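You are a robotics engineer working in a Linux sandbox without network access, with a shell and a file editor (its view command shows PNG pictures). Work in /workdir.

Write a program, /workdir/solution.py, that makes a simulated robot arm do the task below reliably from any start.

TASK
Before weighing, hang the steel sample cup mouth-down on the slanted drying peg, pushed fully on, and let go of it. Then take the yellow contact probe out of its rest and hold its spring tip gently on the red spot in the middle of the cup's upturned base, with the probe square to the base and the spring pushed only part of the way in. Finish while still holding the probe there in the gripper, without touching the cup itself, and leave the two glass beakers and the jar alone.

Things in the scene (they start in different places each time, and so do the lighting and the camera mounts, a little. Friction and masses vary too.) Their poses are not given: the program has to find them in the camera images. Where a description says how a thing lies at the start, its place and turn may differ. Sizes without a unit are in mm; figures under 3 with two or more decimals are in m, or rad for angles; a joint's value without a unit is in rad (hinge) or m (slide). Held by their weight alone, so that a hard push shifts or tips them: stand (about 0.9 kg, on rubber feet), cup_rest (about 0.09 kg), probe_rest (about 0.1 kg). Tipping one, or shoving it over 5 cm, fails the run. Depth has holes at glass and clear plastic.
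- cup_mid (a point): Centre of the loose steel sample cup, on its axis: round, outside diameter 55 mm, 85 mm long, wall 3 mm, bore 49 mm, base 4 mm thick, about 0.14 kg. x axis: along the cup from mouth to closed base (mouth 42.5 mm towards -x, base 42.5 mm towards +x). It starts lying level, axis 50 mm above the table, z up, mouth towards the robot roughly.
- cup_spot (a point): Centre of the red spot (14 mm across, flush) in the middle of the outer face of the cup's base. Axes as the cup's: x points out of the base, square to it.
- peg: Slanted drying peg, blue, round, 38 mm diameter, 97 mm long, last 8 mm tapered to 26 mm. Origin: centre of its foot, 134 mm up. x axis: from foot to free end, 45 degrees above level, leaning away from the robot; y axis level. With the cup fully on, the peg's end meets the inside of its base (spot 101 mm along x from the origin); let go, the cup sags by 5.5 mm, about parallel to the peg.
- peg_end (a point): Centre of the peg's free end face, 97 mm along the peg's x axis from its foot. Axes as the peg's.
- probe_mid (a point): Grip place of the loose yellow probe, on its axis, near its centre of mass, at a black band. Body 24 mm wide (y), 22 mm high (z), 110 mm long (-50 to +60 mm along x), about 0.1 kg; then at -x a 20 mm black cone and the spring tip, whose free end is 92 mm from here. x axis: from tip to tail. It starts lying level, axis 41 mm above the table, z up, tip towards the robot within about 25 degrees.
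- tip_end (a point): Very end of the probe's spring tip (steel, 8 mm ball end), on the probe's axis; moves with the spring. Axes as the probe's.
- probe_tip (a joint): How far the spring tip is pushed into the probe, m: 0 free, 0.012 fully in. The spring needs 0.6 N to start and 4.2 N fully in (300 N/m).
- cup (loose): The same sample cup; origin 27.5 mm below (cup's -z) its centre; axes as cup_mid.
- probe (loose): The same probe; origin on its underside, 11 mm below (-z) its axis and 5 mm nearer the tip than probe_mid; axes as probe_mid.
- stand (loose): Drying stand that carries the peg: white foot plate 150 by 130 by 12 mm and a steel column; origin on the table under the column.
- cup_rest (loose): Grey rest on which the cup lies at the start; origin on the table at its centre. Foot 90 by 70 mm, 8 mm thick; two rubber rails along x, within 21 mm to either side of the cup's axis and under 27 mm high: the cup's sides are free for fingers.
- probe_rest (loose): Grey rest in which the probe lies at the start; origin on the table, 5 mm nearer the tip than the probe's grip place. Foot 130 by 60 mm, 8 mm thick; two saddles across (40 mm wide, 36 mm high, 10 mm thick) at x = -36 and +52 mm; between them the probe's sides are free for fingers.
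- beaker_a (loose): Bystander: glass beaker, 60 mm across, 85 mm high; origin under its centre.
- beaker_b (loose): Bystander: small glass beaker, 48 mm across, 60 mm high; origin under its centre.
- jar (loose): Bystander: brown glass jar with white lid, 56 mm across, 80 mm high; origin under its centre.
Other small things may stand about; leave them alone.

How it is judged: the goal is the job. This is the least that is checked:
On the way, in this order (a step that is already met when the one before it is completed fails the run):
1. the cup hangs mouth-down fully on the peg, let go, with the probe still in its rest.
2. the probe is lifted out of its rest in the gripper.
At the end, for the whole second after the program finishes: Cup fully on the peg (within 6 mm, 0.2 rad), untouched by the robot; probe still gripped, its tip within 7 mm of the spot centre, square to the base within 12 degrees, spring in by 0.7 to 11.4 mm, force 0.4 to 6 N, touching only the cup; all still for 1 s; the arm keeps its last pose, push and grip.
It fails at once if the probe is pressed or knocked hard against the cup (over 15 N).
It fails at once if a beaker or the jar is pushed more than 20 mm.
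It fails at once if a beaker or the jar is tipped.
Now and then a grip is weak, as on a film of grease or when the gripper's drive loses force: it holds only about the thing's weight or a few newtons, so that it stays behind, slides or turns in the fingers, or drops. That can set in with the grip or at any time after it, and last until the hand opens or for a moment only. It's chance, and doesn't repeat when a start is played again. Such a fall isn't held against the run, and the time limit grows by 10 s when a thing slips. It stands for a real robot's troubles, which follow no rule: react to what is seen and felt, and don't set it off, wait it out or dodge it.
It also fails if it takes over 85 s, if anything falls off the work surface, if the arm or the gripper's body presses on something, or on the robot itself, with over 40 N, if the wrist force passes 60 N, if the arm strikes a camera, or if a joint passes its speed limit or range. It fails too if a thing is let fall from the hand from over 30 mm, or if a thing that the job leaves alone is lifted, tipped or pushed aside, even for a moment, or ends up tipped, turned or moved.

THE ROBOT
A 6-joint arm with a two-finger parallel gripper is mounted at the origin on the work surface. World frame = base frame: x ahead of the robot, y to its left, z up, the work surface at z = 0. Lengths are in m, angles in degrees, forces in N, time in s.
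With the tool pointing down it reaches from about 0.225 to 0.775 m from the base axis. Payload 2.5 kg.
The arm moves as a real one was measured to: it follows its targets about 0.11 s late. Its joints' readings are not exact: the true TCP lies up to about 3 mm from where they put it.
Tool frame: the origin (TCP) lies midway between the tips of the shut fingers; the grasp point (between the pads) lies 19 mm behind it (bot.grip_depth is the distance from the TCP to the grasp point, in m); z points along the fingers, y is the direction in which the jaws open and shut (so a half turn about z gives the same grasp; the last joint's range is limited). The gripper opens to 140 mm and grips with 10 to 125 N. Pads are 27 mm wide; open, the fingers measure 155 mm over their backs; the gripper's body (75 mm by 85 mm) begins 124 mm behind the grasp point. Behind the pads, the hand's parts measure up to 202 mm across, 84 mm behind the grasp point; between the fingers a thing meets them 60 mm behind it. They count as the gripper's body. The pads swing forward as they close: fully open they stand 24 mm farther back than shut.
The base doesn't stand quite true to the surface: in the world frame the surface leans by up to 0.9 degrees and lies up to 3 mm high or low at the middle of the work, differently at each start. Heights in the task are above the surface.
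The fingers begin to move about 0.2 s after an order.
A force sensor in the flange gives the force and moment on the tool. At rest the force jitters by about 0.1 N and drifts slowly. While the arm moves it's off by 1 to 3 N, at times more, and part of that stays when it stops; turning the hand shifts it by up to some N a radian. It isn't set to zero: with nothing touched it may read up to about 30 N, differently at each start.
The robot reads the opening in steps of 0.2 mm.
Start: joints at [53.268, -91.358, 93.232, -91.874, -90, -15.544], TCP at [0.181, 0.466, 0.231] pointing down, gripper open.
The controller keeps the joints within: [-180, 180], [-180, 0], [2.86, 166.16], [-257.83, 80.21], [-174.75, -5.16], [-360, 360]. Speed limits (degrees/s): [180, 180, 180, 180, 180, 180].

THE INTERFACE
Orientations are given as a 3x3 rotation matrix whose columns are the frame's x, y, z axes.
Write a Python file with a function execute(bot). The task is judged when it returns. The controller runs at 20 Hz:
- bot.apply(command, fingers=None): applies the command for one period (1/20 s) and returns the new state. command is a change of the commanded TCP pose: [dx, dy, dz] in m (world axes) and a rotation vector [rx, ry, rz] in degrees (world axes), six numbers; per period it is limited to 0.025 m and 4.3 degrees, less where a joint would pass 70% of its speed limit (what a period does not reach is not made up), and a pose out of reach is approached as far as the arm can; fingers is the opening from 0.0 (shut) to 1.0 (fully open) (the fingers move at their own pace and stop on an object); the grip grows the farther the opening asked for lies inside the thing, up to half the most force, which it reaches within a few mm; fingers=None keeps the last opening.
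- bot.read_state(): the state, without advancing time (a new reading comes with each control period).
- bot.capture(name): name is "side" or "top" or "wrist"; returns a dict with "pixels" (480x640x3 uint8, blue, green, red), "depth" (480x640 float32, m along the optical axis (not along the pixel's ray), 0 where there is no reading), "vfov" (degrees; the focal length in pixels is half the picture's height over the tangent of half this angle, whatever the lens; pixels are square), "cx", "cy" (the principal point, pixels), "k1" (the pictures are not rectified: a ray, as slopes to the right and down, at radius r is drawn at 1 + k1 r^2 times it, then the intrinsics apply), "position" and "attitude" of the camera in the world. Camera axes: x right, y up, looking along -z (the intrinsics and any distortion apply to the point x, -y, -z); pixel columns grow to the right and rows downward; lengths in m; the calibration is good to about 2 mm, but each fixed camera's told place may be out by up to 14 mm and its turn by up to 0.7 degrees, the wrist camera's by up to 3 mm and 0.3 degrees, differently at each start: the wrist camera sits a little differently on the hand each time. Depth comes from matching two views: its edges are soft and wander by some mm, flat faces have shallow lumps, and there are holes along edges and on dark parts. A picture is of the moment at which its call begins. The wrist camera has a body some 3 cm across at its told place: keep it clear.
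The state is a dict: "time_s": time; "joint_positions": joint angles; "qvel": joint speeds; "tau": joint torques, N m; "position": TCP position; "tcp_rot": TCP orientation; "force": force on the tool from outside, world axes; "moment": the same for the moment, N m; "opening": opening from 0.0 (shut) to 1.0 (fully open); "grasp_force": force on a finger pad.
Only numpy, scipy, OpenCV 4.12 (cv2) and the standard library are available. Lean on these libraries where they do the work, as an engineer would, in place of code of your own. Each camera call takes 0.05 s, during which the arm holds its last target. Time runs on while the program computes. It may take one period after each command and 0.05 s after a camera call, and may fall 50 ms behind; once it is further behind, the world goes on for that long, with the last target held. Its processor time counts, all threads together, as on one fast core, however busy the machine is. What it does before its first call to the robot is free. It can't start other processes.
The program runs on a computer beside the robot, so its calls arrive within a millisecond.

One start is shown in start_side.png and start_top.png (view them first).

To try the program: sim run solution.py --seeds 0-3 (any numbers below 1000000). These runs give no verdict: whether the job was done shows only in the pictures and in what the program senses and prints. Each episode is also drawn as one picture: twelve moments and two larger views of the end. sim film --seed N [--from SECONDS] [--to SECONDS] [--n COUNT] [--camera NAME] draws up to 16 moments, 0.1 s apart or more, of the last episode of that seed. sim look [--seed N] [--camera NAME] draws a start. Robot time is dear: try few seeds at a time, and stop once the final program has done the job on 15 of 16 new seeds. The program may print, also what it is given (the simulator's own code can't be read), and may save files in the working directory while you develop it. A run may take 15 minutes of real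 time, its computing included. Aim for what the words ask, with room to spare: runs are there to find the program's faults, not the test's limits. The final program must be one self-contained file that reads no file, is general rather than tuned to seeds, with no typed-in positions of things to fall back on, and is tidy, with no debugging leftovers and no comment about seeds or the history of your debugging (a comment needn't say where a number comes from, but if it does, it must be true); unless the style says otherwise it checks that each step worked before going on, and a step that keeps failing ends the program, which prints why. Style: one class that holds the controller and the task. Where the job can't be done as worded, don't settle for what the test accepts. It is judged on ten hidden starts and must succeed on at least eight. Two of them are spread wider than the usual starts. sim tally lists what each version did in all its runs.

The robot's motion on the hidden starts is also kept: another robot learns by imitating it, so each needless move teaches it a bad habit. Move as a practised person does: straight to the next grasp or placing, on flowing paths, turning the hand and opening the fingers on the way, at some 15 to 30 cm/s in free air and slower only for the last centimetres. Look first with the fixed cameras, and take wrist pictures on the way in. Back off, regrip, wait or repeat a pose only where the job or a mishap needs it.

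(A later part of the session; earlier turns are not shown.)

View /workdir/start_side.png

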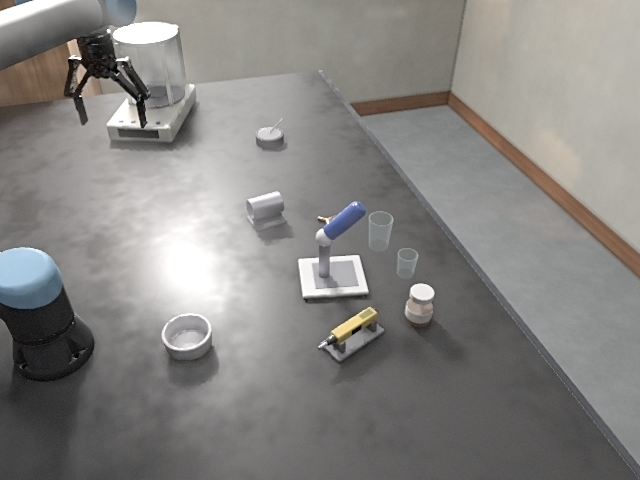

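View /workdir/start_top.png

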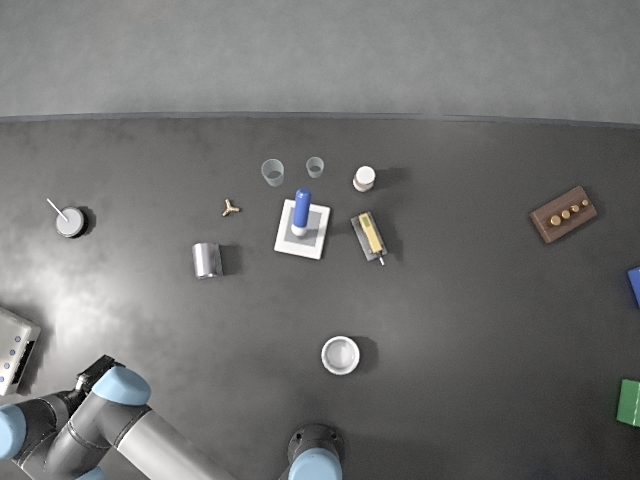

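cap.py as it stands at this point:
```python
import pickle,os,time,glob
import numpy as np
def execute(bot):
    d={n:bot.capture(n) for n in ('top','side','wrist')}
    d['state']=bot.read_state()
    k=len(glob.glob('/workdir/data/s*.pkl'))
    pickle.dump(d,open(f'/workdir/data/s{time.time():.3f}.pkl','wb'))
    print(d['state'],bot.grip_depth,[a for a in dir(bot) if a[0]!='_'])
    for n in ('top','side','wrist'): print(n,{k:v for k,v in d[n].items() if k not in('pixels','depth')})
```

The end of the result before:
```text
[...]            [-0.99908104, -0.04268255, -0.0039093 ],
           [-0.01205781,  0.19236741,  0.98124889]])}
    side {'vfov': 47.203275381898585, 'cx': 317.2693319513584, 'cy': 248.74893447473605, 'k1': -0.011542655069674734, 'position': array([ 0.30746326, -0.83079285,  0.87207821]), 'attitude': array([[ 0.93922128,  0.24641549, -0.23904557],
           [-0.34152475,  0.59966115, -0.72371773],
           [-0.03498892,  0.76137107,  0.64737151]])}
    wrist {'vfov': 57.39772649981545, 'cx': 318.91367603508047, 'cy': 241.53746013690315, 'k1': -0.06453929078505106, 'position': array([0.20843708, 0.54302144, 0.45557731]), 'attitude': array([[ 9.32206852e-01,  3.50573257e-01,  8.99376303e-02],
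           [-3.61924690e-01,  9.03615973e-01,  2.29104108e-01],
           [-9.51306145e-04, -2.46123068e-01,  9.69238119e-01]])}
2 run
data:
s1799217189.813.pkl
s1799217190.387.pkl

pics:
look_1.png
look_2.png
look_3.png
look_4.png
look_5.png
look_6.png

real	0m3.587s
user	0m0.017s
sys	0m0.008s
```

```bash
cd /workdir; sed -i '/print/d' cap.py; sim run cap.py --seeds 2-13 | tail -3; cd data; i=0; for f in $(ls s1*.pkl); do mv $f start_$i.pkl; i=$((i+1)); done; cd ..; cat > v.py <<'E'
import pickle,cv2,numpy as np
d=pickle.load(open('data/start_0.pkl','rb'))
rows=[]
for n in ('top','side','wrist'):
    D=d[n]['depth'];v=D[D>0];lo,hi=np.percentile(v,[2,75])
    c=cv2.applyColorMap(np.uint8(np.clip((D-lo)/(hi-lo),0,1)*255),cv2.COLORMAP_TURBO);c[D==0]=0
    rows.append(np.vstack([d[n]['pixels'],c]))
cv2.imwrite('m.png',np.hstack(rows))
s=d['state'];R=s['tcp_rot'];print(R.T@(d['wrist']['position']-s['position']),R.T@d['wrist']['attitude'])
E
python3 v.py
```

View /workdir/m.png

```text
seed 13: ran (1.45 s)
  peaks (forces smoothed over 0.04 s; joint_speed as a share of its limit): {'wrist_N': 0.03, 'joint_speed': 0.0}
12 run
[ 0.0816417  -0.00190922 -0.22438039] [[-5.31566334e-04  9.69240761e-01  2.46113925e-01]
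 [ 9.99999405e-01  2.80762885e-04  1.05414265e-03]
 [ 9.52618370e-04  2.46114339e-01 -9.69240334e-01]]
```

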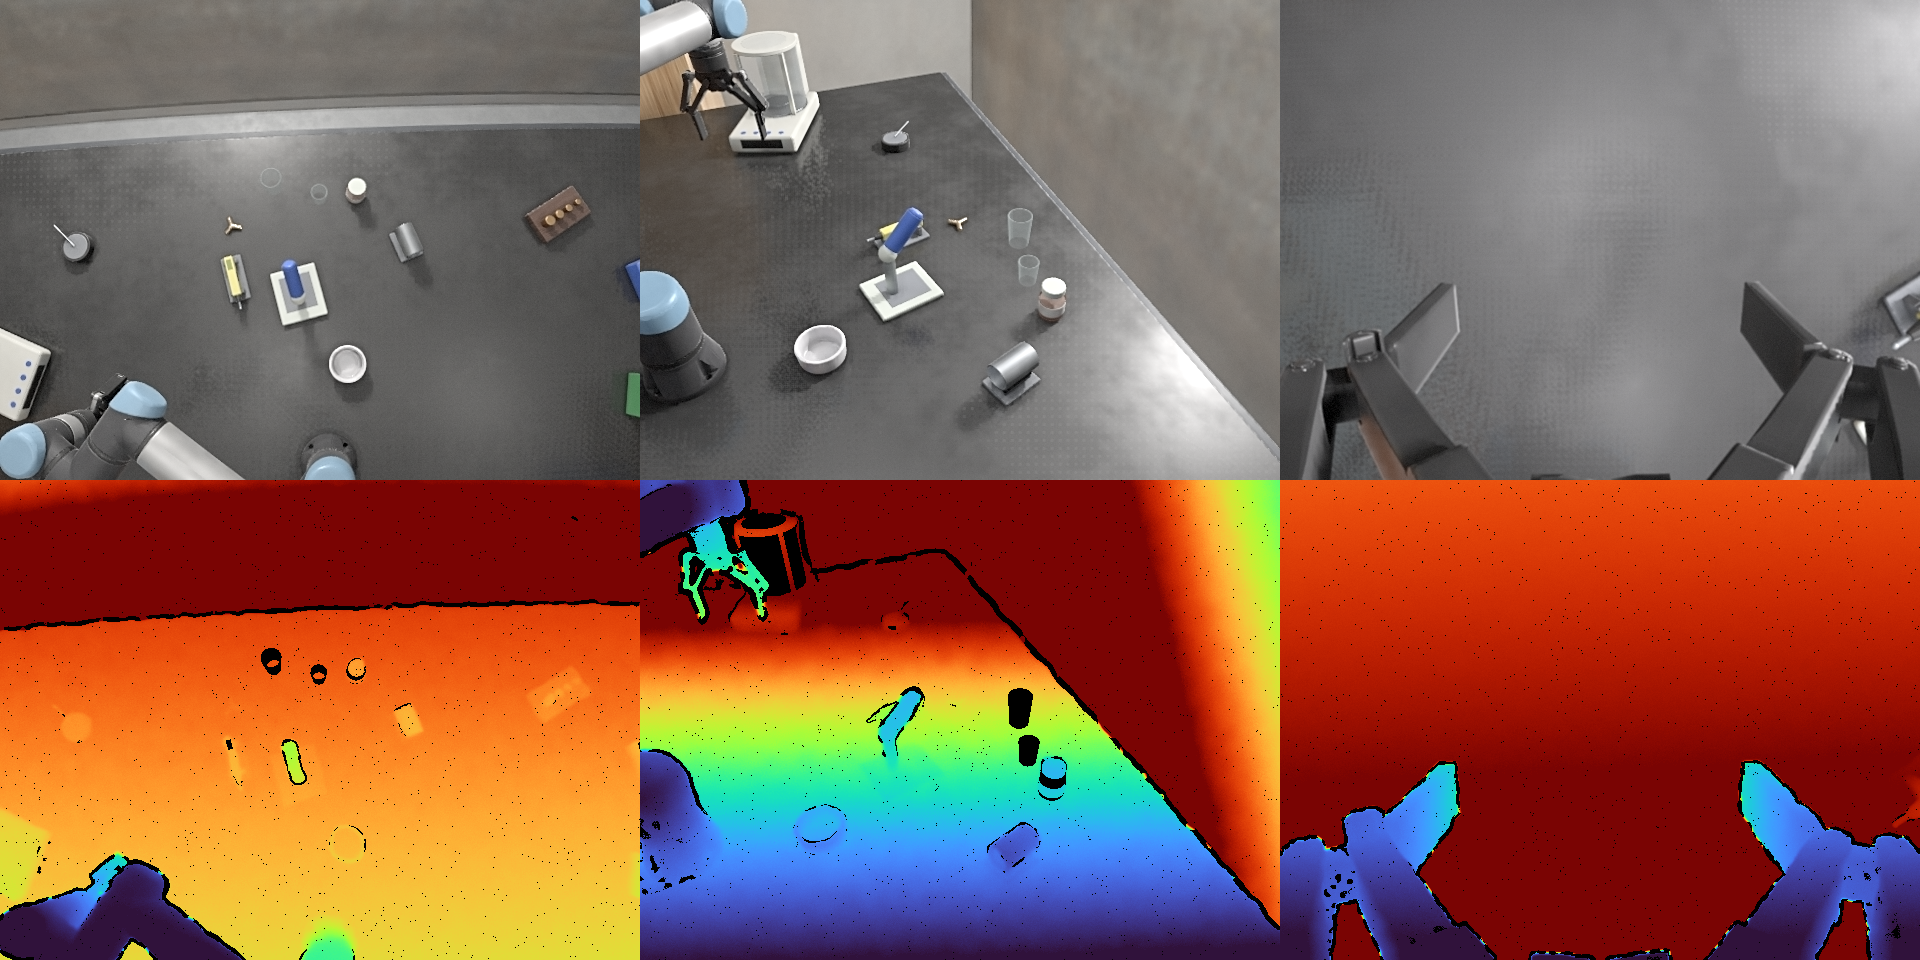

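```bash
cd /workdir; cat > lib.py <<'E'
import pickle,cv2,numpy as np
def cloud(c):
    f=240/np.tan(np.radians(c['vfov']/2))
    u,v=np.meshgrid(np.arange(640),np.arange(480))
    x=(u-c['cx'])/f;y=(v-c['cy'])/f
    a,b=x.copy(),y.copy()
    for _ in range(8):
        s=1+c['k1']*(a*a+b*b);a=x/s;b=y/s
    D=c['depth']
    return np.dstack([a*D,-b*D,-D])@c['attitude'].T+c['position']
def plane(P,m):
    p=P[m];k=np.abs(p[:,2]-np.median(p[:,2]))<0.03
    for t in (.01,.005,.004):
        w=np.linalg.lstsq(np.c_[p[k,:2],np.ones(k.sum())],p[k,2],rcond=None)[0]
        r=p[:,2]-p[:,:2]@w[:2]-w[2];k=np.abs(r)<t
    return w,r[k].std()
def col(h,lo,hi,D):
    c=cv2.applyColorMap(np.uint8(np.clip((h-lo)/(hi-lo),0,1)*255),cv2.COLORMAP_TURBO);c[D==0]=0;return c
E
cat > v.py <<'E'
from lib import *
rows=[]
for i in range(14):
    d=pickle.load(open(f'data/start_{i}.pkl','rb'));o=[]
    for n in ('top','side','wrist'):
        c=d[n];P=cloud(c);m=(c['depth']>0)&(P[...,0]>.1)&(P[...,0]<.75)&(abs(P[...,1])<.7)&(P[...,2]<.05)
        w,s=plane(P,m);o.append(np.r_[w[:2],w@[.2,.5,1],s]*1000)
        if n=='top':
            h=P[...,2]-P[...,:2]@w[:2]-w[2]
            if i<6: rows.append(cv2.resize(np.vstack([c['pixels'][130:390,170:490],col(h,-.01,.1,c['depth'])[130:390,170:490]]),None,fx=2,fy=2,interpolation=0))
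    print(i,*[np.round(x,1) for x in o])
cv2.imwrite('m.png',np.hstack(rows[:3]))
E
python3 v.py
```

View /workdir/m.png

```text
0 [-16.7   8.6   0.4   2. ] [-17.4  -2.3  -1.5   1.9] [-12.6  -1.2   4.7   0.9]
1 [-3.3 10.5 13.1  2. ] [-9.1 15.  10.2  1.9] [-3.2  9.4 11.   0.9]
2 [ 6.2 12.8 12.8  2.1] [11.7 16.9  8.6  1.9] [ 6.2 10.3  5.8  0.9]
3 [12.5 -3.5 -5.4  2.1] [ 18.4  -5.8 -18.4   1.9] [13.6  4.5 -1.9  0.9]
4 [-2.2 13.6  2.8  2. ] [ 1.5 20.3 14.4  1.9] [ 1.7 13.4  7.8  0.9]
5 [-12.    0.4   0.    2. ] [-16.2   3.3   6.4   1.9] [-8.9 -3.3  4.   0.9]
6 [-9.7 -3.4  4.3  2. ] [-0.6  3.5  6.9  1.9] [-11.4   2.2  10.5   0.9]
7 [16.  11.9  2.1  2. ] [ 5.6 14.5 10.5  1.9] [8.1 9.6 7.8 0.9]
8 [-5.8 -3.5  7.8  2.1] [-9.1 -6.5 -1.   1.9] [-2.  -2.5  2.6  0.9]
9 [-8.8 -6.5 -4.8  2. ] [-14.7   4.6   1.9   1.9] [-6.6 -2.3  3.7  0.9]
10 [-13.9  15.4   3.4   2.1] [-14.3  14.2  20.2   1.9] [-11.2   7.    7.9   0.9]
11 [ -2.2  -6.2 -10.8   2.1] [ 7.  -0.6  6.7  1.9] [10.9 -6.6 -6.9  0.9]
12 [ 14.   -0.8 -12.    2. ] [ 9.4 -8.4 -1.3  1.9] [ 8.7 -6.3 -1.2  0.9]
13 [ 2.8  9.3 16.4  2. ] [-18.1   6.2   9.    1.9] [-4.   6.2  8.8  0.9]
```

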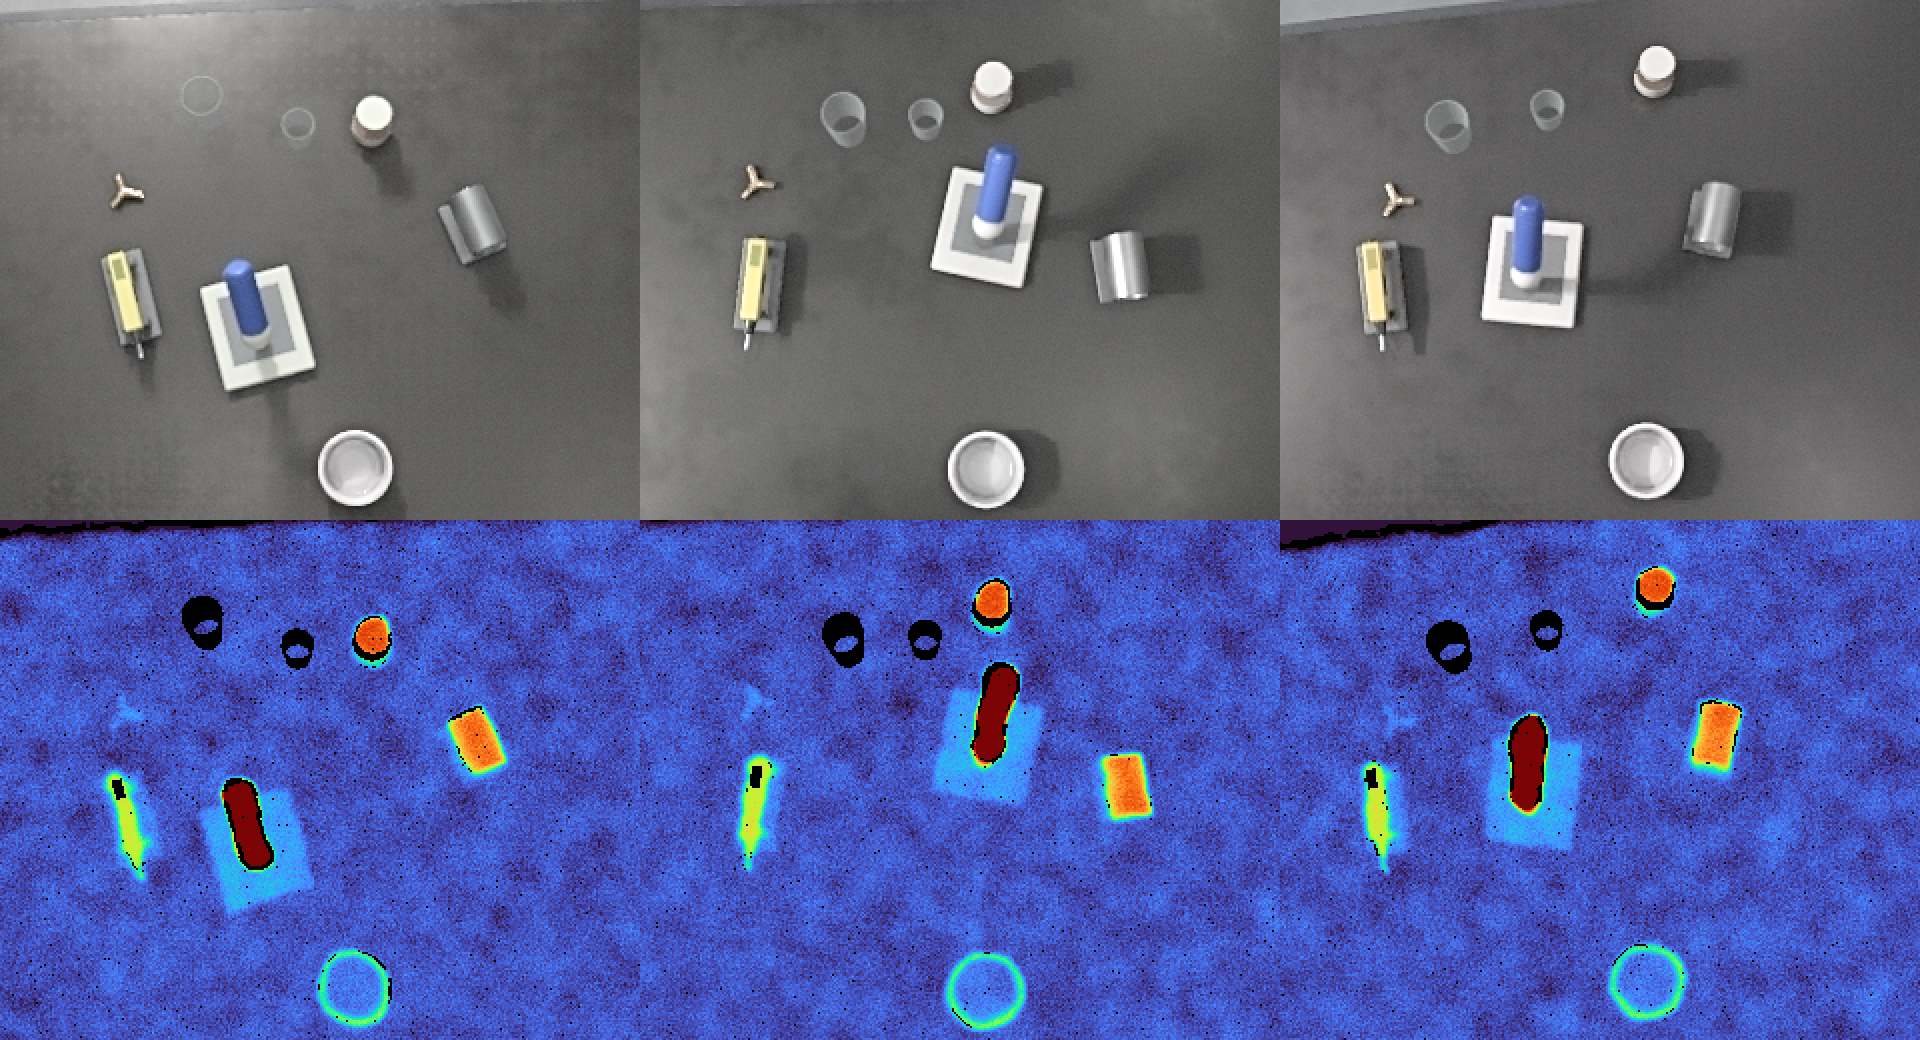

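```bash
cd /workdir; cat > survey.py <<'E'
import sys;sys.path.insert(0,'/workdir')
import pickle,cv2,numpy as np,time
from scipy.spatial.transform import Rotation as Rot
def cloud(c):
    f=240/np.tan(np.radians(c['vfov']/2))
    u,v=np.meshgrid(np.arange(640),np.arange(480))
    x=(u-c['cx'])/f;y=(v-c['cy'])/f
    a,b=x.copy(),y.copy()
    for _ in range(4):
        s=1+c['k1']*(a*a+b*b);a=x/s;b=y/s
    D=c['depth']
    return np.dstack([a*D,-b*D,-D])@c['attitude'].T+c['position']
def plane(P,m):
    p=P[m][::20];k=np.abs(p[:,2]-np.median(p[:,2]))<0.03
    for t in (.01,.005,.004):
        w=np.linalg.lstsq(np.c_[p[k,:2],np.ones(k.sum())],p[k,2],rcond=None)[0]
        r=p[:,2]-p[:,:2]@w[:2]-w[2];k=np.abs(r)<t
    return w
def coarse(c):
    P=cloud(c);ok=(c['depth']>0)&(P[...,0]>.25)&(P[...,0]<.8)&(abs(P[...,1])<.4)
    w=plane(P,ok);h=P[...,2]-P[...,:2]@w[:2]-w[2]
    hsv=cv2.cvtColor(c['pixels'],cv2.COLOR_BGR2HSV);H,S=hsv[...,0],hsv[...,1]
    out={}
    for n,m in dict(peg=(H>100)&(H<130)&(S>100)&(h>.12)&(h<.24),probe=(H>18)&(H<38)&(S>60)&(h>.035)&(h<.07),cup=(h>.06)&(h<.09)&(S<60)).items():
        k,l,st,_=cv2.connectedComponentsWithStats((m&ok).astype(np.uint8));i=1+np.argmax(st[1:,4])
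        p=P[l==i][:,:2];e=np.linalg.eigh(np.cov(p.T))[1][:,1];e*=np.sign(e[0])
        out[n]=(p.mean(0),np.arctan2(e[1],e[0]))
    return out
def hand(yaw,pitch):
    return Rot.from_euler('ZY',[yaw,-np.radians(pitch)]).as_matrix()@np.diag([-1.,1,-1])
def execute(bot):
    top=bot.capture('top');o=coarse(top);print(o)
    s=bot.read_state();C=dict(p=s['position'].copy(),R=s['tcp_rot'].copy());log=[];shots=[]
    def shot(tag):
        s=bot.read_state();c=bot.capture('wrist');c['state']=s;c['tag']=tag;shots.append(c)
    def go(p,R,f=None,v=.2,tag='',at=(.75,)):
        dp=np.array(p)-C['p'];dr=Rot.from_matrix(R@C['R'].T).as_rotvec(degrees=True)
        n=int(max(np.linalg.norm(dp)/v,np.linalg.norm(dr)/50,.5)*20)+1
        u=(1-np.cos(np.linspace(0,np.pi,n+1)))/2
        for i in range(n):
            log.append(bot.apply(np.r_[dp,dr]*(u[i+1]-u[i]),f))
            if i in [int(a*n) for a in at]: shot(tag+'_mov')
        for i in range(10): log.append(bot.apply(np.zeros(6)))
        C['p']=np.array(p);C['R']=R;shot(tag);print(tag,(log[-1]['position']-p)*1000,log[-1]['joint_positions'].round(),log[-1]['force'].round(2))
    c,y=o['cup'];go([*c,.27],hand(y,0),.65,tag='cuphi',at=());go([*c,.13],hand(y,0),tag='cup',at=(.5,))
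    go([*c,.27],hand(y,0),tag='cup2',at=(.5,))
    c,y=o['peg'];ax=np.array([np.cos(y),np.sin(y),1])*.7071
    go(np.r_[c,.168]+ax*.13,hand(y,25),.39,tag='peg')
    c,y=o['probe'];R=hand(y,-25);go(np.r_[c,.041]-R[:,2]*.2,R,.4,tag='probehi');go(np.r_[c,.041]-R[:,2]*.07,R,.17,tag='probe',at=(.5,))
    pickle.dump(dict(top=top,log=log,shots=shots),open(f'/workdir/data/survey_{time.time():.0f}.pkl','wb'))
E
sim run survey.py --seeds 0; ls data pics
```

```text
seed 0: ran (14.15 s)
  peaks (forces smoothed over 0.04 s; joint_speed as a share of its limit): {'wrist_N': 2.44, 'joint_speed': 0.52}
  printed:
    {'peg': (array([ 0.6213951, -0.0808686]), np.float64(-0.31417579399183976)), 'probe': (array([0.52428656, 0.24385831]), np.float64(-0.17403077775130943)), 'cup': (array([ 0.53044131, -0.25691327]), np.float64(0.11912149778852112))}
    cuphi [-0.0023867  -0.00149222 -0.00491846] [ -39.  -79.   74.  -85.  -90. -226.] [ -6.39  -3.   -16.14]
    cup [-0.00265993 -0.00127108 -0.01227772] [ -39.  -77.   92. -105.  -90. -226.] [ -6.65  -3.64 -15.79]
    cup2 [-0.00094603 -0.01151877 -0.01529187] [ -39.  -79.   74.  -85.  -90. -226.] [ -6.92  -3.25 -15.84]
    peg [ 0.00509047  0.01054064 -0.01008445] [ -20.  -79.   87. -123.  -89. -182.] [ -6.05   0.63 -19.81]
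    probehi [-0.00223684 -0.00360792 -0.01330465] [   5.  -45.   29.  -50.  -84. -166.] [ -7.44  -0.96 -12.05]
    probe [ 0.00294155  0.00090953 -0.00608733] [   6.  -56.   65.  -75.  -83. -165.] [ -6.09  -0.36 -11.07]
seed 0 drawn, picture: /workdir/pics/film_15_0.png
1 run
data:
start_0.pkl
start_1.pkl
start_10.pkl
start_11.pkl
start_12.pkl
start_13.pkl
start_2.pkl
start_3.pkl
start_4.pkl
start_5.pkl
start_6.pkl
start_7.pkl
start_8.pkl
start_9.pkl
survey_1799217321.pkl

pics:
film_15_0.png
look_1.png
look_2.png
look_3.png
look_4.png
look_5.png
look_6.png
```

```bash
cd /workdir; cat > v.py <<'E'
from lib import *
import glob
d=pickle.load(open(glob.glob('data/survey*')[0],'rb'))
S={c['tag']:c for c in d['shots']}
im=[]
for t in ['cuphi','cup_mov','cup','peg','probehi','probe']:
    c=S[t];P=cloud(c);im.append(np.vstack([c['pixels'],col(P[...,2],-.01,.22 if t=='peg' else .1,c['depth'])]))
cv2.imwrite('m.png',np.hstack(im[:3]));cv2.imwrite('m2.png',np.hstack(im[3:]))
for c in d['shots']:
    s=c['state'];print(c['tag'],(s['tcp_rot'].T@(c['position']-s['position'])*1000).round(2))
for s in d['log'][::3]: print(round(s['time_s'],2),s['position'].round(3),s['force'].round(2),np.abs(s['qvel']).max().round(),round(s['opening'],3))
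E
python3 v.py; python3 -c "import matplotlib"
```

View /workdir/m.png

View /workdir/m2.png

```text
cuphi [  81.64   -1.91 -224.37]
cup_mov [  81.64   -1.91 -224.38]
cup [  81.64   -1.91 -224.38]
cup2_mov [  81.64   -1.91 -224.39]
cup2 [  81.64   -1.9  -224.38]
peg_mov [  81.64   -1.91 -224.38]
peg [  81.64   -1.92 -224.38]
probehi_mov [  81.63   -1.91 -224.37]
probehi [  81.64   -1.91 -224.38]
probe_mov [  81.64   -1.91 -224.38]
probe [  81.64   -1.91 -224.37]
0.1 [0.181 0.466 0.231] [  5.08   9.16 -15.41] 0.0 1.0
0.25 [0.181 0.465 0.231] [  4.42   9.3  -15.88] 6.0 1.0
0.4 [0.184 0.459 0.231] [  4.39   9.84 -15.47] 15.0 0.752
0.55 [0.189 0.449 0.232] [  3.92   9.97 -16.34] 24.0 0.65
0.7 [0.196 0.434 0.233] [  2.94  10.04 -15.94] 33.0 0.65
0.85 [0.206 0.415 0.234] [  3.72   9.37 -15.49] 43.0 0.65
1.0 [0.217 0.391 0.235] [  2.41  10.27 -16.4 ] 52.0 0.65
1.15 [0.231 0.363 0.237] [  2.16   9.83 -15.87] 61.0 0.65
1.3 [0.246 0.332 0.238] [ -0.15   9.78 -15.79] 70.0 0.65
1.45 [0.262 0.298 0.24 ] [ -0.29   8.74 -15.96] 78.0 0.65
1.6 [0.28  0.262 0.242] [ -0.97  10.38 -16.18] 85.0 0.65
1.75 [0.299 0.223 0.244] [ -2.13   9.57 -16.71] 90.0 0.65
1.9 [0.318 0.183 0.246] [ -2.58   7.53 -15.73] 93.0 0.65
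2.05 [0.338 0.141 0.249] [ -2.83   6.9  -15.74] 92.0 0.65
2.2 [0.359 0.099 0.251] [ -6.32   6.67 -15.84] 89.0 0.65
2.35 [0.379 0.057 0.253] [ -5.32   4.79 -16.28] 84.0 0.65
2.5 [0.399 0.016 0.255] [ -6.44   4.21 -16.1 ] 77.0 0.65
2.65 [ 0.418 -0.024  0.258] [ -6.35   3.11 -16.13] 71.0 0.65
2.8 [ 0.437 -0.062  0.26 ] [ -6.14   1.63 -16.72] 63.0 0.65
2.95 [ 0.454 -0.098  0.262] [ -6.86   1.16 -15.05] 57.0 0.65
3.1 [ 0.47  -0.132  0.263] [ -6.55   0.78 -15.39] 50.0 0.65
3.25 [ 0.485 -0.162  0.265] [ -6.98  -1.18 -15.22] 43.0 0.65
3.4 [ 0.497 -0.188  0.266] [ -7.97  -1.76 -15.33] 36.0 0.65
3.55 [ 0.508 -0.211  0.268] [ -7.05  -2.69 -16.39] 30.0 0.65
3.7 [ 0.517 -0.229  0.268] [ -6.88  -2.94 -15.82] 23.0 0.65
3.85 [ 0.524 -0.243  0.269] [ -6.99  -3.61 -15.32] 16.0 0.65
4.0 [ 0.528 -0.252  0.27 ] [ -7.54  -2.7  -15.73] 9.0 0.65
4.15 [ 0.53  -0.256  0.27 ] [ -6.79  -3.07 -15.64] 3.0 0.65
4.3 [ 0.53  -0.257  0.27 ] [ -6.37  -3.1  -15.81] 0.0 0.65
4.45 [ 0.53  -0.257  0.27 ] [ -6.54  -3.02 -16.12] 0.0 0.65
4.6 [ 0.53  -0.257  0.27 ] [ -6.39  -3.   -16.14] 0.0 0.65
4.8 [ 0.531 -0.257  0.267] [ -6.93  -3.32 -14.78] 11.0 0.65
4.95 [ 0.531 -0.257  0.246] [ -6.34  -3.52 -14.73] 31.0 0.65
5.15 [ 0.53  -0.257  0.199] [ -8.55  -3.81 -16.59] 25.0 0.65
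5.3 [ 0.531 -0.257  0.167] [ -5.71  -3.26 -16.93] 33.0 0.65
5.45 [ 0.53  -0.257  0.138] [ -6.99  -3.55 -16.67] 17.0 0.65
5.6 [ 0.53  -0.257  0.13 ] [ -7.14  -3.72 -16.01] 2.0 0.65
5.75 [ 0.53  -0.257  0.13 ] [ -6.7   -3.69 -15.86] 0.0 0.65
5.9 [ 0.53  -0.257  0.13 ] [ -6.8   -3.51 -15.62] 0.0 0.65
6.1 [ 0.53  -0.257  0.131] [ -6.67  -2.86 -16.71] 4.0 0.65
6.25 [ 0.53  -0.257  0.144] [ -7.34  -3.33 -17.23] 24.0 0.65
6.4 [ 0.531 -0.257  0.178] [ -7.11  -3.66 -16.89] 38.0 0.65
6.6 [ 0.53  -0.257  0.221] [ -6.92  -4.44 -16.47] 35.0 0.65
6.75 [ 0.531 -0.257  0.254] [ -6.8   -3.49 -14.18] 26.0 0.65
6.9 [ 0.531 -0.257  0.269] [ -7.09  -3.55 -13.85] 5.0 0.65
7.05 [ 0.53  -0.257  0.27 ] [ -6.89  -3.73 -15.73] 0.0 0.65
7.2 [ 0.53  -0.257  0.27 ] [ -6.98  -3.12 -15.96] 0.0 0.65
7.4 [ 0.53  -0.257  0.27 ] [ -7.01  -3.62 -15.7 ] 0.0 0.65
7.55 [ 0.534 -0.254  0.27 ] [ -7.02  -3.58 -15.8 ] 13.0 0.65
7.7 [ 0.549 -0.242  0.269] [ -7.35  -3.54 -16.83] 31.0 0.404
7.85 [ 0.575 -0.221  0.267] [ -6.45  -3.11 -16.35] 46.0 0.39
8.0 [ 0.607 -0.194  0.266] [ -7.87  -2.03 -17.09] 56.0 0.39
8.15 [ 0.642 -0.166  0.264] [ -7.4   -1.73 -18.33] 57.0 0.39
8.3 [ 0.672 -0.14   0.262] [ -5.65  -0.11 -19.21] 47.0 0.39
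8.5 [ 0.696 -0.12   0.261] [ -5.58   0.96 -19.65] 26.0 0.39
8.65 [ 0.707 -0.111  0.26 ] [ -5.74   0.18 -20.07] 9.0 0.39
8.8 [ 0.709 -0.109  0.26 ] [ -5.66   0.32 -19.87] 1.0 0.39
8.95 [ 0.709 -0.109  0.26 ] [ -6.23   0.57 -19.74] 0.0 0.39
9.1 [ 0.709 -0.109  0.26 ] [ -6.05   0.63 -19.81] 0.0 0.39
9.3 [ 0.708 -0.108  0.26 ] [ -5.86  -0.48 -19.78] 7.0 0.39
9.45 [ 0.706 -0.099  0.259] [ -6.    -0.46 -19.33] 22.0 0.4
9.6 [ 0.7   -0.079  0.256] [ -5.51  -1.36 -18.18] 37.0 0.4
9.75 [ 0.691 -0.049  0.253] [ -6.98  -1.26 -18.37] 49.0 0.4
9.9 [ 0.68  -0.012  0.249] [ -7.49   0.47 -17.49] 57.0 0.4
10.05 [0.668 0.029 0.244] [ -7.17   1.17 -16.41] 61.0 0.4
10.2 [0.655 0.073 0.24 ] [ -7.88   0.24 -16.23] 61.0 0.4
10.35 [0.642 0.116 0.235] [ -7.25  -1.3  -14.55] 57.0 0.4
10.5 [0.63  0.155 0.23 ] [ -6.96  -0.55 -12.3 ] 51.0 0.4
10.7 [0.619 0.191 0.226] [ -6.29  -1.37 -10.99] 33.0 0.4
10.85 [0.613 0.212 0.224] [ -7.06  -0.38 -12.3 ] 33.0 0.4
11.0 [0.609 0.225 0.222] [ -6.05  -0.14 -12.57] 15.0 0.4
11.15 [0.608 0.229 0.222] [ -7.12  -1.04 -12.08] 2.0 0.4
11.3 [0.608 0.229 0.222] [ -7.2   -1.25 -11.77] 0.0 0.4
11.45 [0.608 0.229 0.222] [ -7.52  -1.02 -11.91] 0.0 0.4
11.65 [0.607 0.229 0.222] [ -6.71  -1.   -10.36] 12.0 0.4
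11.8 [0.602 0.23  0.208] [-5.5  -0.49 -9.91] 62.0 0.33
11.95 [0.588 0.233 0.177] [ -4.87  -1.38 -11.39] 76.0 0.17
12.15 [0.569 0.236 0.138] [ -5.25  -0.94 -11.3 ] 50.0 0.17
12.3 [0.557 0.238 0.113] [ -7.55  -0.14 -13.04] 25.0 0.17
12.45 [0.554 0.239 0.105] [ -6.97  -0.72 -11.49] 3.0 0.17
12.6 [0.553 0.239 0.104] [ -5.69  -0.67 -11.15] 0.0 0.17
12.75 [0.553 0.239 0.104] [ -6.3   -0.67 -11.09] 0.0 0.17
Traceback (most recent call last):
  File "<string>", line 1, in <module>
    import matplotlib
ModuleNotFoundError: No module named 'matplotlib'
```

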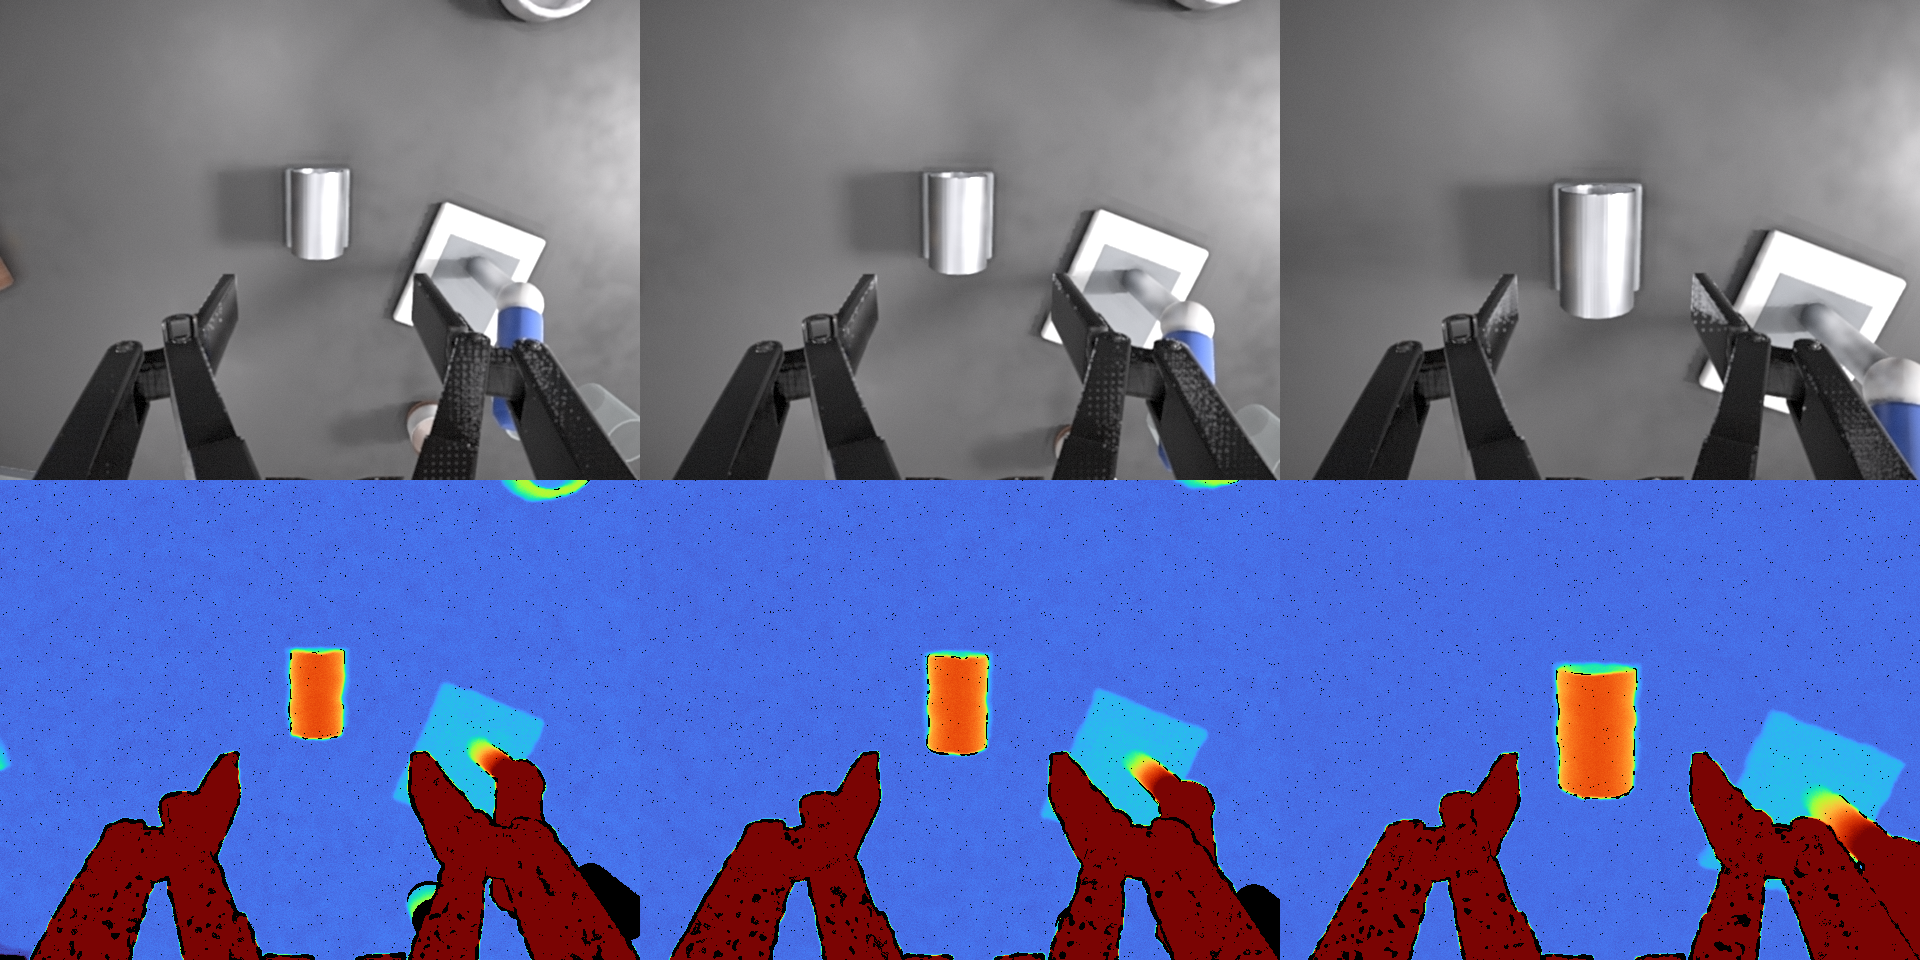

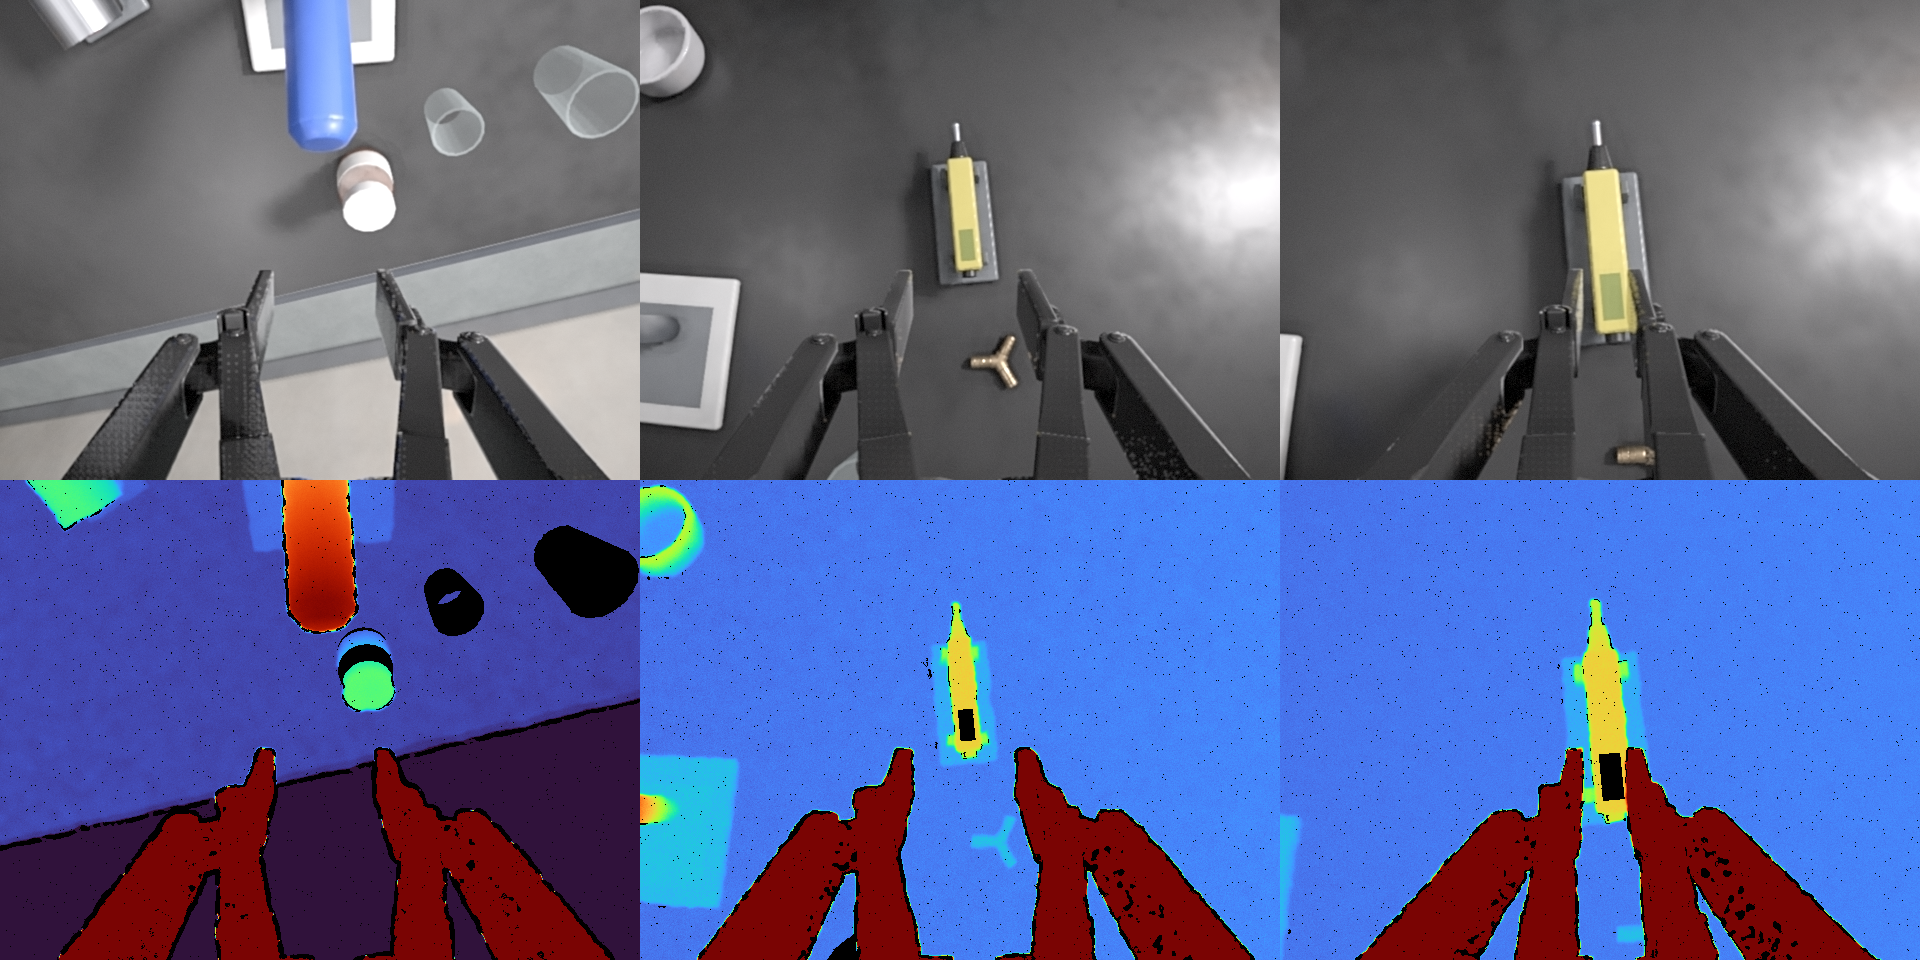

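```bash
cd /workdir; cat > v.py <<'E'
from lib import *
import glob,survey
np.set_printoptions(linewidth=200,suppress=True)
for i in range(14):
    d=pickle.load(open(f'data/start_{i}.pkl','rb'));c=d['wrist'];s=d['state']
    L=(cloud(c)-s['position'])@s['tcp_rot']
    m=(c['depth']>0)&(L[...,2]<0)&(L[...,2]>-.075)&(abs(L[...,0])<.03)
    m=cv2.erode(m.astype(np.uint8),np.ones((5,5)))>0
    p=L[m]*1000;a=p[p[:,1]>0];b=p[p[:,1]<0]
    o=survey.coarse(d['top'])
    print(i,np.round([np.median(a[:,1]),np.median(b[:,1]),(np.median(a[:,1])+np.median(b[:,1]))/2,*np.percentile(p[:,0],[2,98]),np.percentile(a[:,2],99),np.percentile(b[:,2],99)],1),*[f"{k} {v[0].round(2)} {np.degrees(v[1]):.0f}" for k,v in o.items()])
d=pickle.load(open(glob.glob('data/survey*')[0],'rb'))
S={c['tag']:c for c in d['shots']}
c=S['cup'];P=cloud(c)
print((P[250,270:365:3,1:]*1000).round(1).T);print((P[175:330:4,316][:,[0,2]]*1000).round(1).T)
c=S['probe'];h=cv2.cvtColor(c['pixels'],cv2.COLOR_BGR2HSV);print(h[220,300:348].T);print(h[160:180,322].T,h[295,300:370:3].T)
c=S['peg'];h=cv2.cvtColor(c['pixels'],cv2.COLOR_BGR2HSV);print(h[90,280:362:2].T)
cv2.imwrite('m.png',np.hstack([cv2.resize(S['probe']['pixels'][100:360,240:420],None,fx=4,fy=4),cv2.resize(S['probe_mov']['pixels'][100:360,240:420],None,fx=4,fy=4)]))
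E
python3 v.py
```

View /workdir/m.png

```text
0 [ 68.4 -72.6  -2.1 -11.9  11.6 -29.1 -29.9] peg [0.47 0.09] 10 probe [0.48 0.26] 14 cup [ 0.58 -0.23] 20
1 [ 70.8 -69.2   0.8 -11.6  11.6 -31.1 -32.2] peg [ 0.62 -0.08] -18 probe [0.52 0.24] -10 cup [ 0.53 -0.26] 7
2 [ 70.7 -69.5   0.6 -12.3  10.7 -30.  -30.7] peg [0.57 0.06] -14 probe [0.54 0.28] 0 cup [ 0.59 -0.2 ] -20
3 [ 70.2 -70.    0.1 -10.1  12.9 -31.4 -32.3] peg [ 0.64 -0.  ] 2 probe [0.54 0.28] -13 cup [ 0.48 -0.25] -28
4 [ 70.5 -69.1   0.7  -7.6  15.  -29.2 -31. ] peg [0.66 0.07] -10 probe [ 0.57 -0.2 ] -18 cup [0.45 0.34] -18
5 [ 70.4 -70.    0.2  -9.9  13.2 -27.6 -28.5] peg [ 0.57 -0.08] -12 probe [0.59 0.16] -15 cup [ 0.54 -0.3 ] -14
6 [ 71.4 -69.5   0.9 -10.7  12.7 -31.2 -32.4] peg [0.54 0.07] -7 probe [ 0.49 -0.18] 4 cup [0.56 0.26] 14
7 [ 69.5 -70.7  -0.6 -10.5  12.8 -30.3 -31.3] peg [ 0.57 -0.  ] -7 probe [0.58 0.18] -32 cup [ 0.48 -0.28] -12
8 [ 69.4 -71.2  -0.9 -11.3  11.9 -29.8 -30.6] peg [0.58 0.11] 6 probe [ 0.46 -0.31] -16 cup [0.55 0.28] 20
9 [ 71.3 -68.6   1.3 -10.   13.  -30.2 -32.1] peg [0.6  0.02] 8 probe [ 0.6  -0.33] -35 cup [0.48 0.17] -2
10 [ 68.5 -72.1  -1.8 -12.1  11.1 -27.7 -29.1] peg [ 0.53 -0.05] -12 probe [0.46 0.19] -4 cup [ 0.46 -0.29] -11
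11 [ 71.5 -69.1   1.2 -12.8  10.4 -28.8 -29.9] peg [ 0.52 -0.09] -17 probe [ 0.46 -0.25] 10 cup [0.57 0.19] -21
12 [ 69.8 -70.1  -0.2  -9.3  13.8 -31.9 -32.6] peg [ 0.53 -0.02] -11 probe [0.59 0.29] 11 cup [ 0.47 -0.18] -22
13 [ 71.9 -68.5   1.7 -10.3  12.9 -30.7 -31.8] peg [ 0.62 -0.04] -6 probe [0.52 0.27] 23 cup [ 0.59 -0.3 ] -22
[[-297.7 -294.9 -268.5 -286.8 -284.3 -282.2 -280.1 -278.1 -276.  -274.1 -272.1 -270.1 -268.2 -266.2 -264.3 -262.4 -260.4 -258.5 -256.6 -254.6 -252.6 -250.6 -248.6 -246.6 -244.5 -242.2 -240.  -237.4
  -268.5 -226.9 -224.  -221.2]
 [   4.1    8.7  354.4   61.5   68.7   70.8   73.6   73.1   75.4   76.2   79.1   77.9   79.2   78.7   80.3   81.8   79.4   79.5   79.2   79.    77.1   77.7   76.6   75.5   74.5   71.2   68.5   63.8
   354.4   10.3    6.4    4.1]]
[[484.  487.2 488.6 490.4 493.2 490.5 491.4 494.2 496.8 499.3 501.6 504.3 506.7 509.5 512.2 514.6 517.  519.7 522.5 525.1 527.9 530.6 533.6 536.1 538.8 541.5 544.3 546.9 550.1 552.8 555.6 558.6
  561.2 564.3 567.4 569.8 604.1 610.9 614.1]
 [  4.9   4.2  19.3  29.   30.3  69.6  81.1  79.5  79.3  79.5  80.6  80.1  80.8  80.1  79.8  80.5  81.3  81.2  80.7  81.   80.4  80.3  79.4  80.3  80.2  80.4  80.3  80.8  79.5  79.9  79.9  79.5
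   80.3  79.6  79.1  80.3  10.4   3.6   4.7]]
[[105 120   0  30  27  25  25  25  25  25  25  25  25  25  25  25  25  25  25  25  25  25  25  25  25  25  25  25  25  25  25  25  25  25  25  25  25  25  26  30  30  26  26  26  25  26  30 110]
 [  7   3   0  10  34  69  80  87  99 100  96  94  96  98  98  97  99  98  98  98  98  98  98  98  98  98  97  97  98  98  97  98  97  98  97  96  94  90  82  65  60  64  60  53  35  13   2   5]
 [ 73  75  74  75  75  81 112 146 165 189 218 234 239 238 238 239 238 240 240 239 239 240 240 239 239 240 241 242 240 240 241 240 241 240 241 240 240 240 249 255 255 247 212 164 140 137 141 143]]
[[150 150   0 165   0   0  18  23  24  25  25  25  25  26  25  25  25  25  25  25]
 [  3   2   2   5   3   5  10  21  54  83  75  81  89  93  96  98  98  98  98  99]
 [101 103 106 102  98  95 123 160 127 135 208 239 244 244 242 242 240 240 239 240]] [[ 23  25  90  30  26  26  26  29  33  34  34  34  34  33  29  26  26  26  25  24  24   0 135 135]
 [ 33  26   4   8  80  96  92  92  90  87  88  86  89  91  92  95 106 111  98  65  41   4   7   3]
 [207 117  64  68  89 180 229 194 172 175 174 174 172 171 196 232 194 138 101 117  62  71  76 159]]
[[150 130 118 114 113 113 112 112 112 112 112 112 112 112 112 112 111 111 111 111 110 110 110 110 110 109 109 109 110 109 109 110 110 110 110 111 112 113 115 126 150]
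 [  2   6  24  65 119 146 154 158 157 147 144 143 141 140 138 135 130 128 125 121 118 113 111 108 106 102 102  99 100 101 106 117 125 127 129 126 108  77  45  10   2]
 [122 122 128 146 142 148 156 163 177 201 219 232 242 247 254 254 255 255 254 254 255 255 255 255 254 255 255 255 255 255 255 252 253 255 254 251 247 215 137 124 122]]
```

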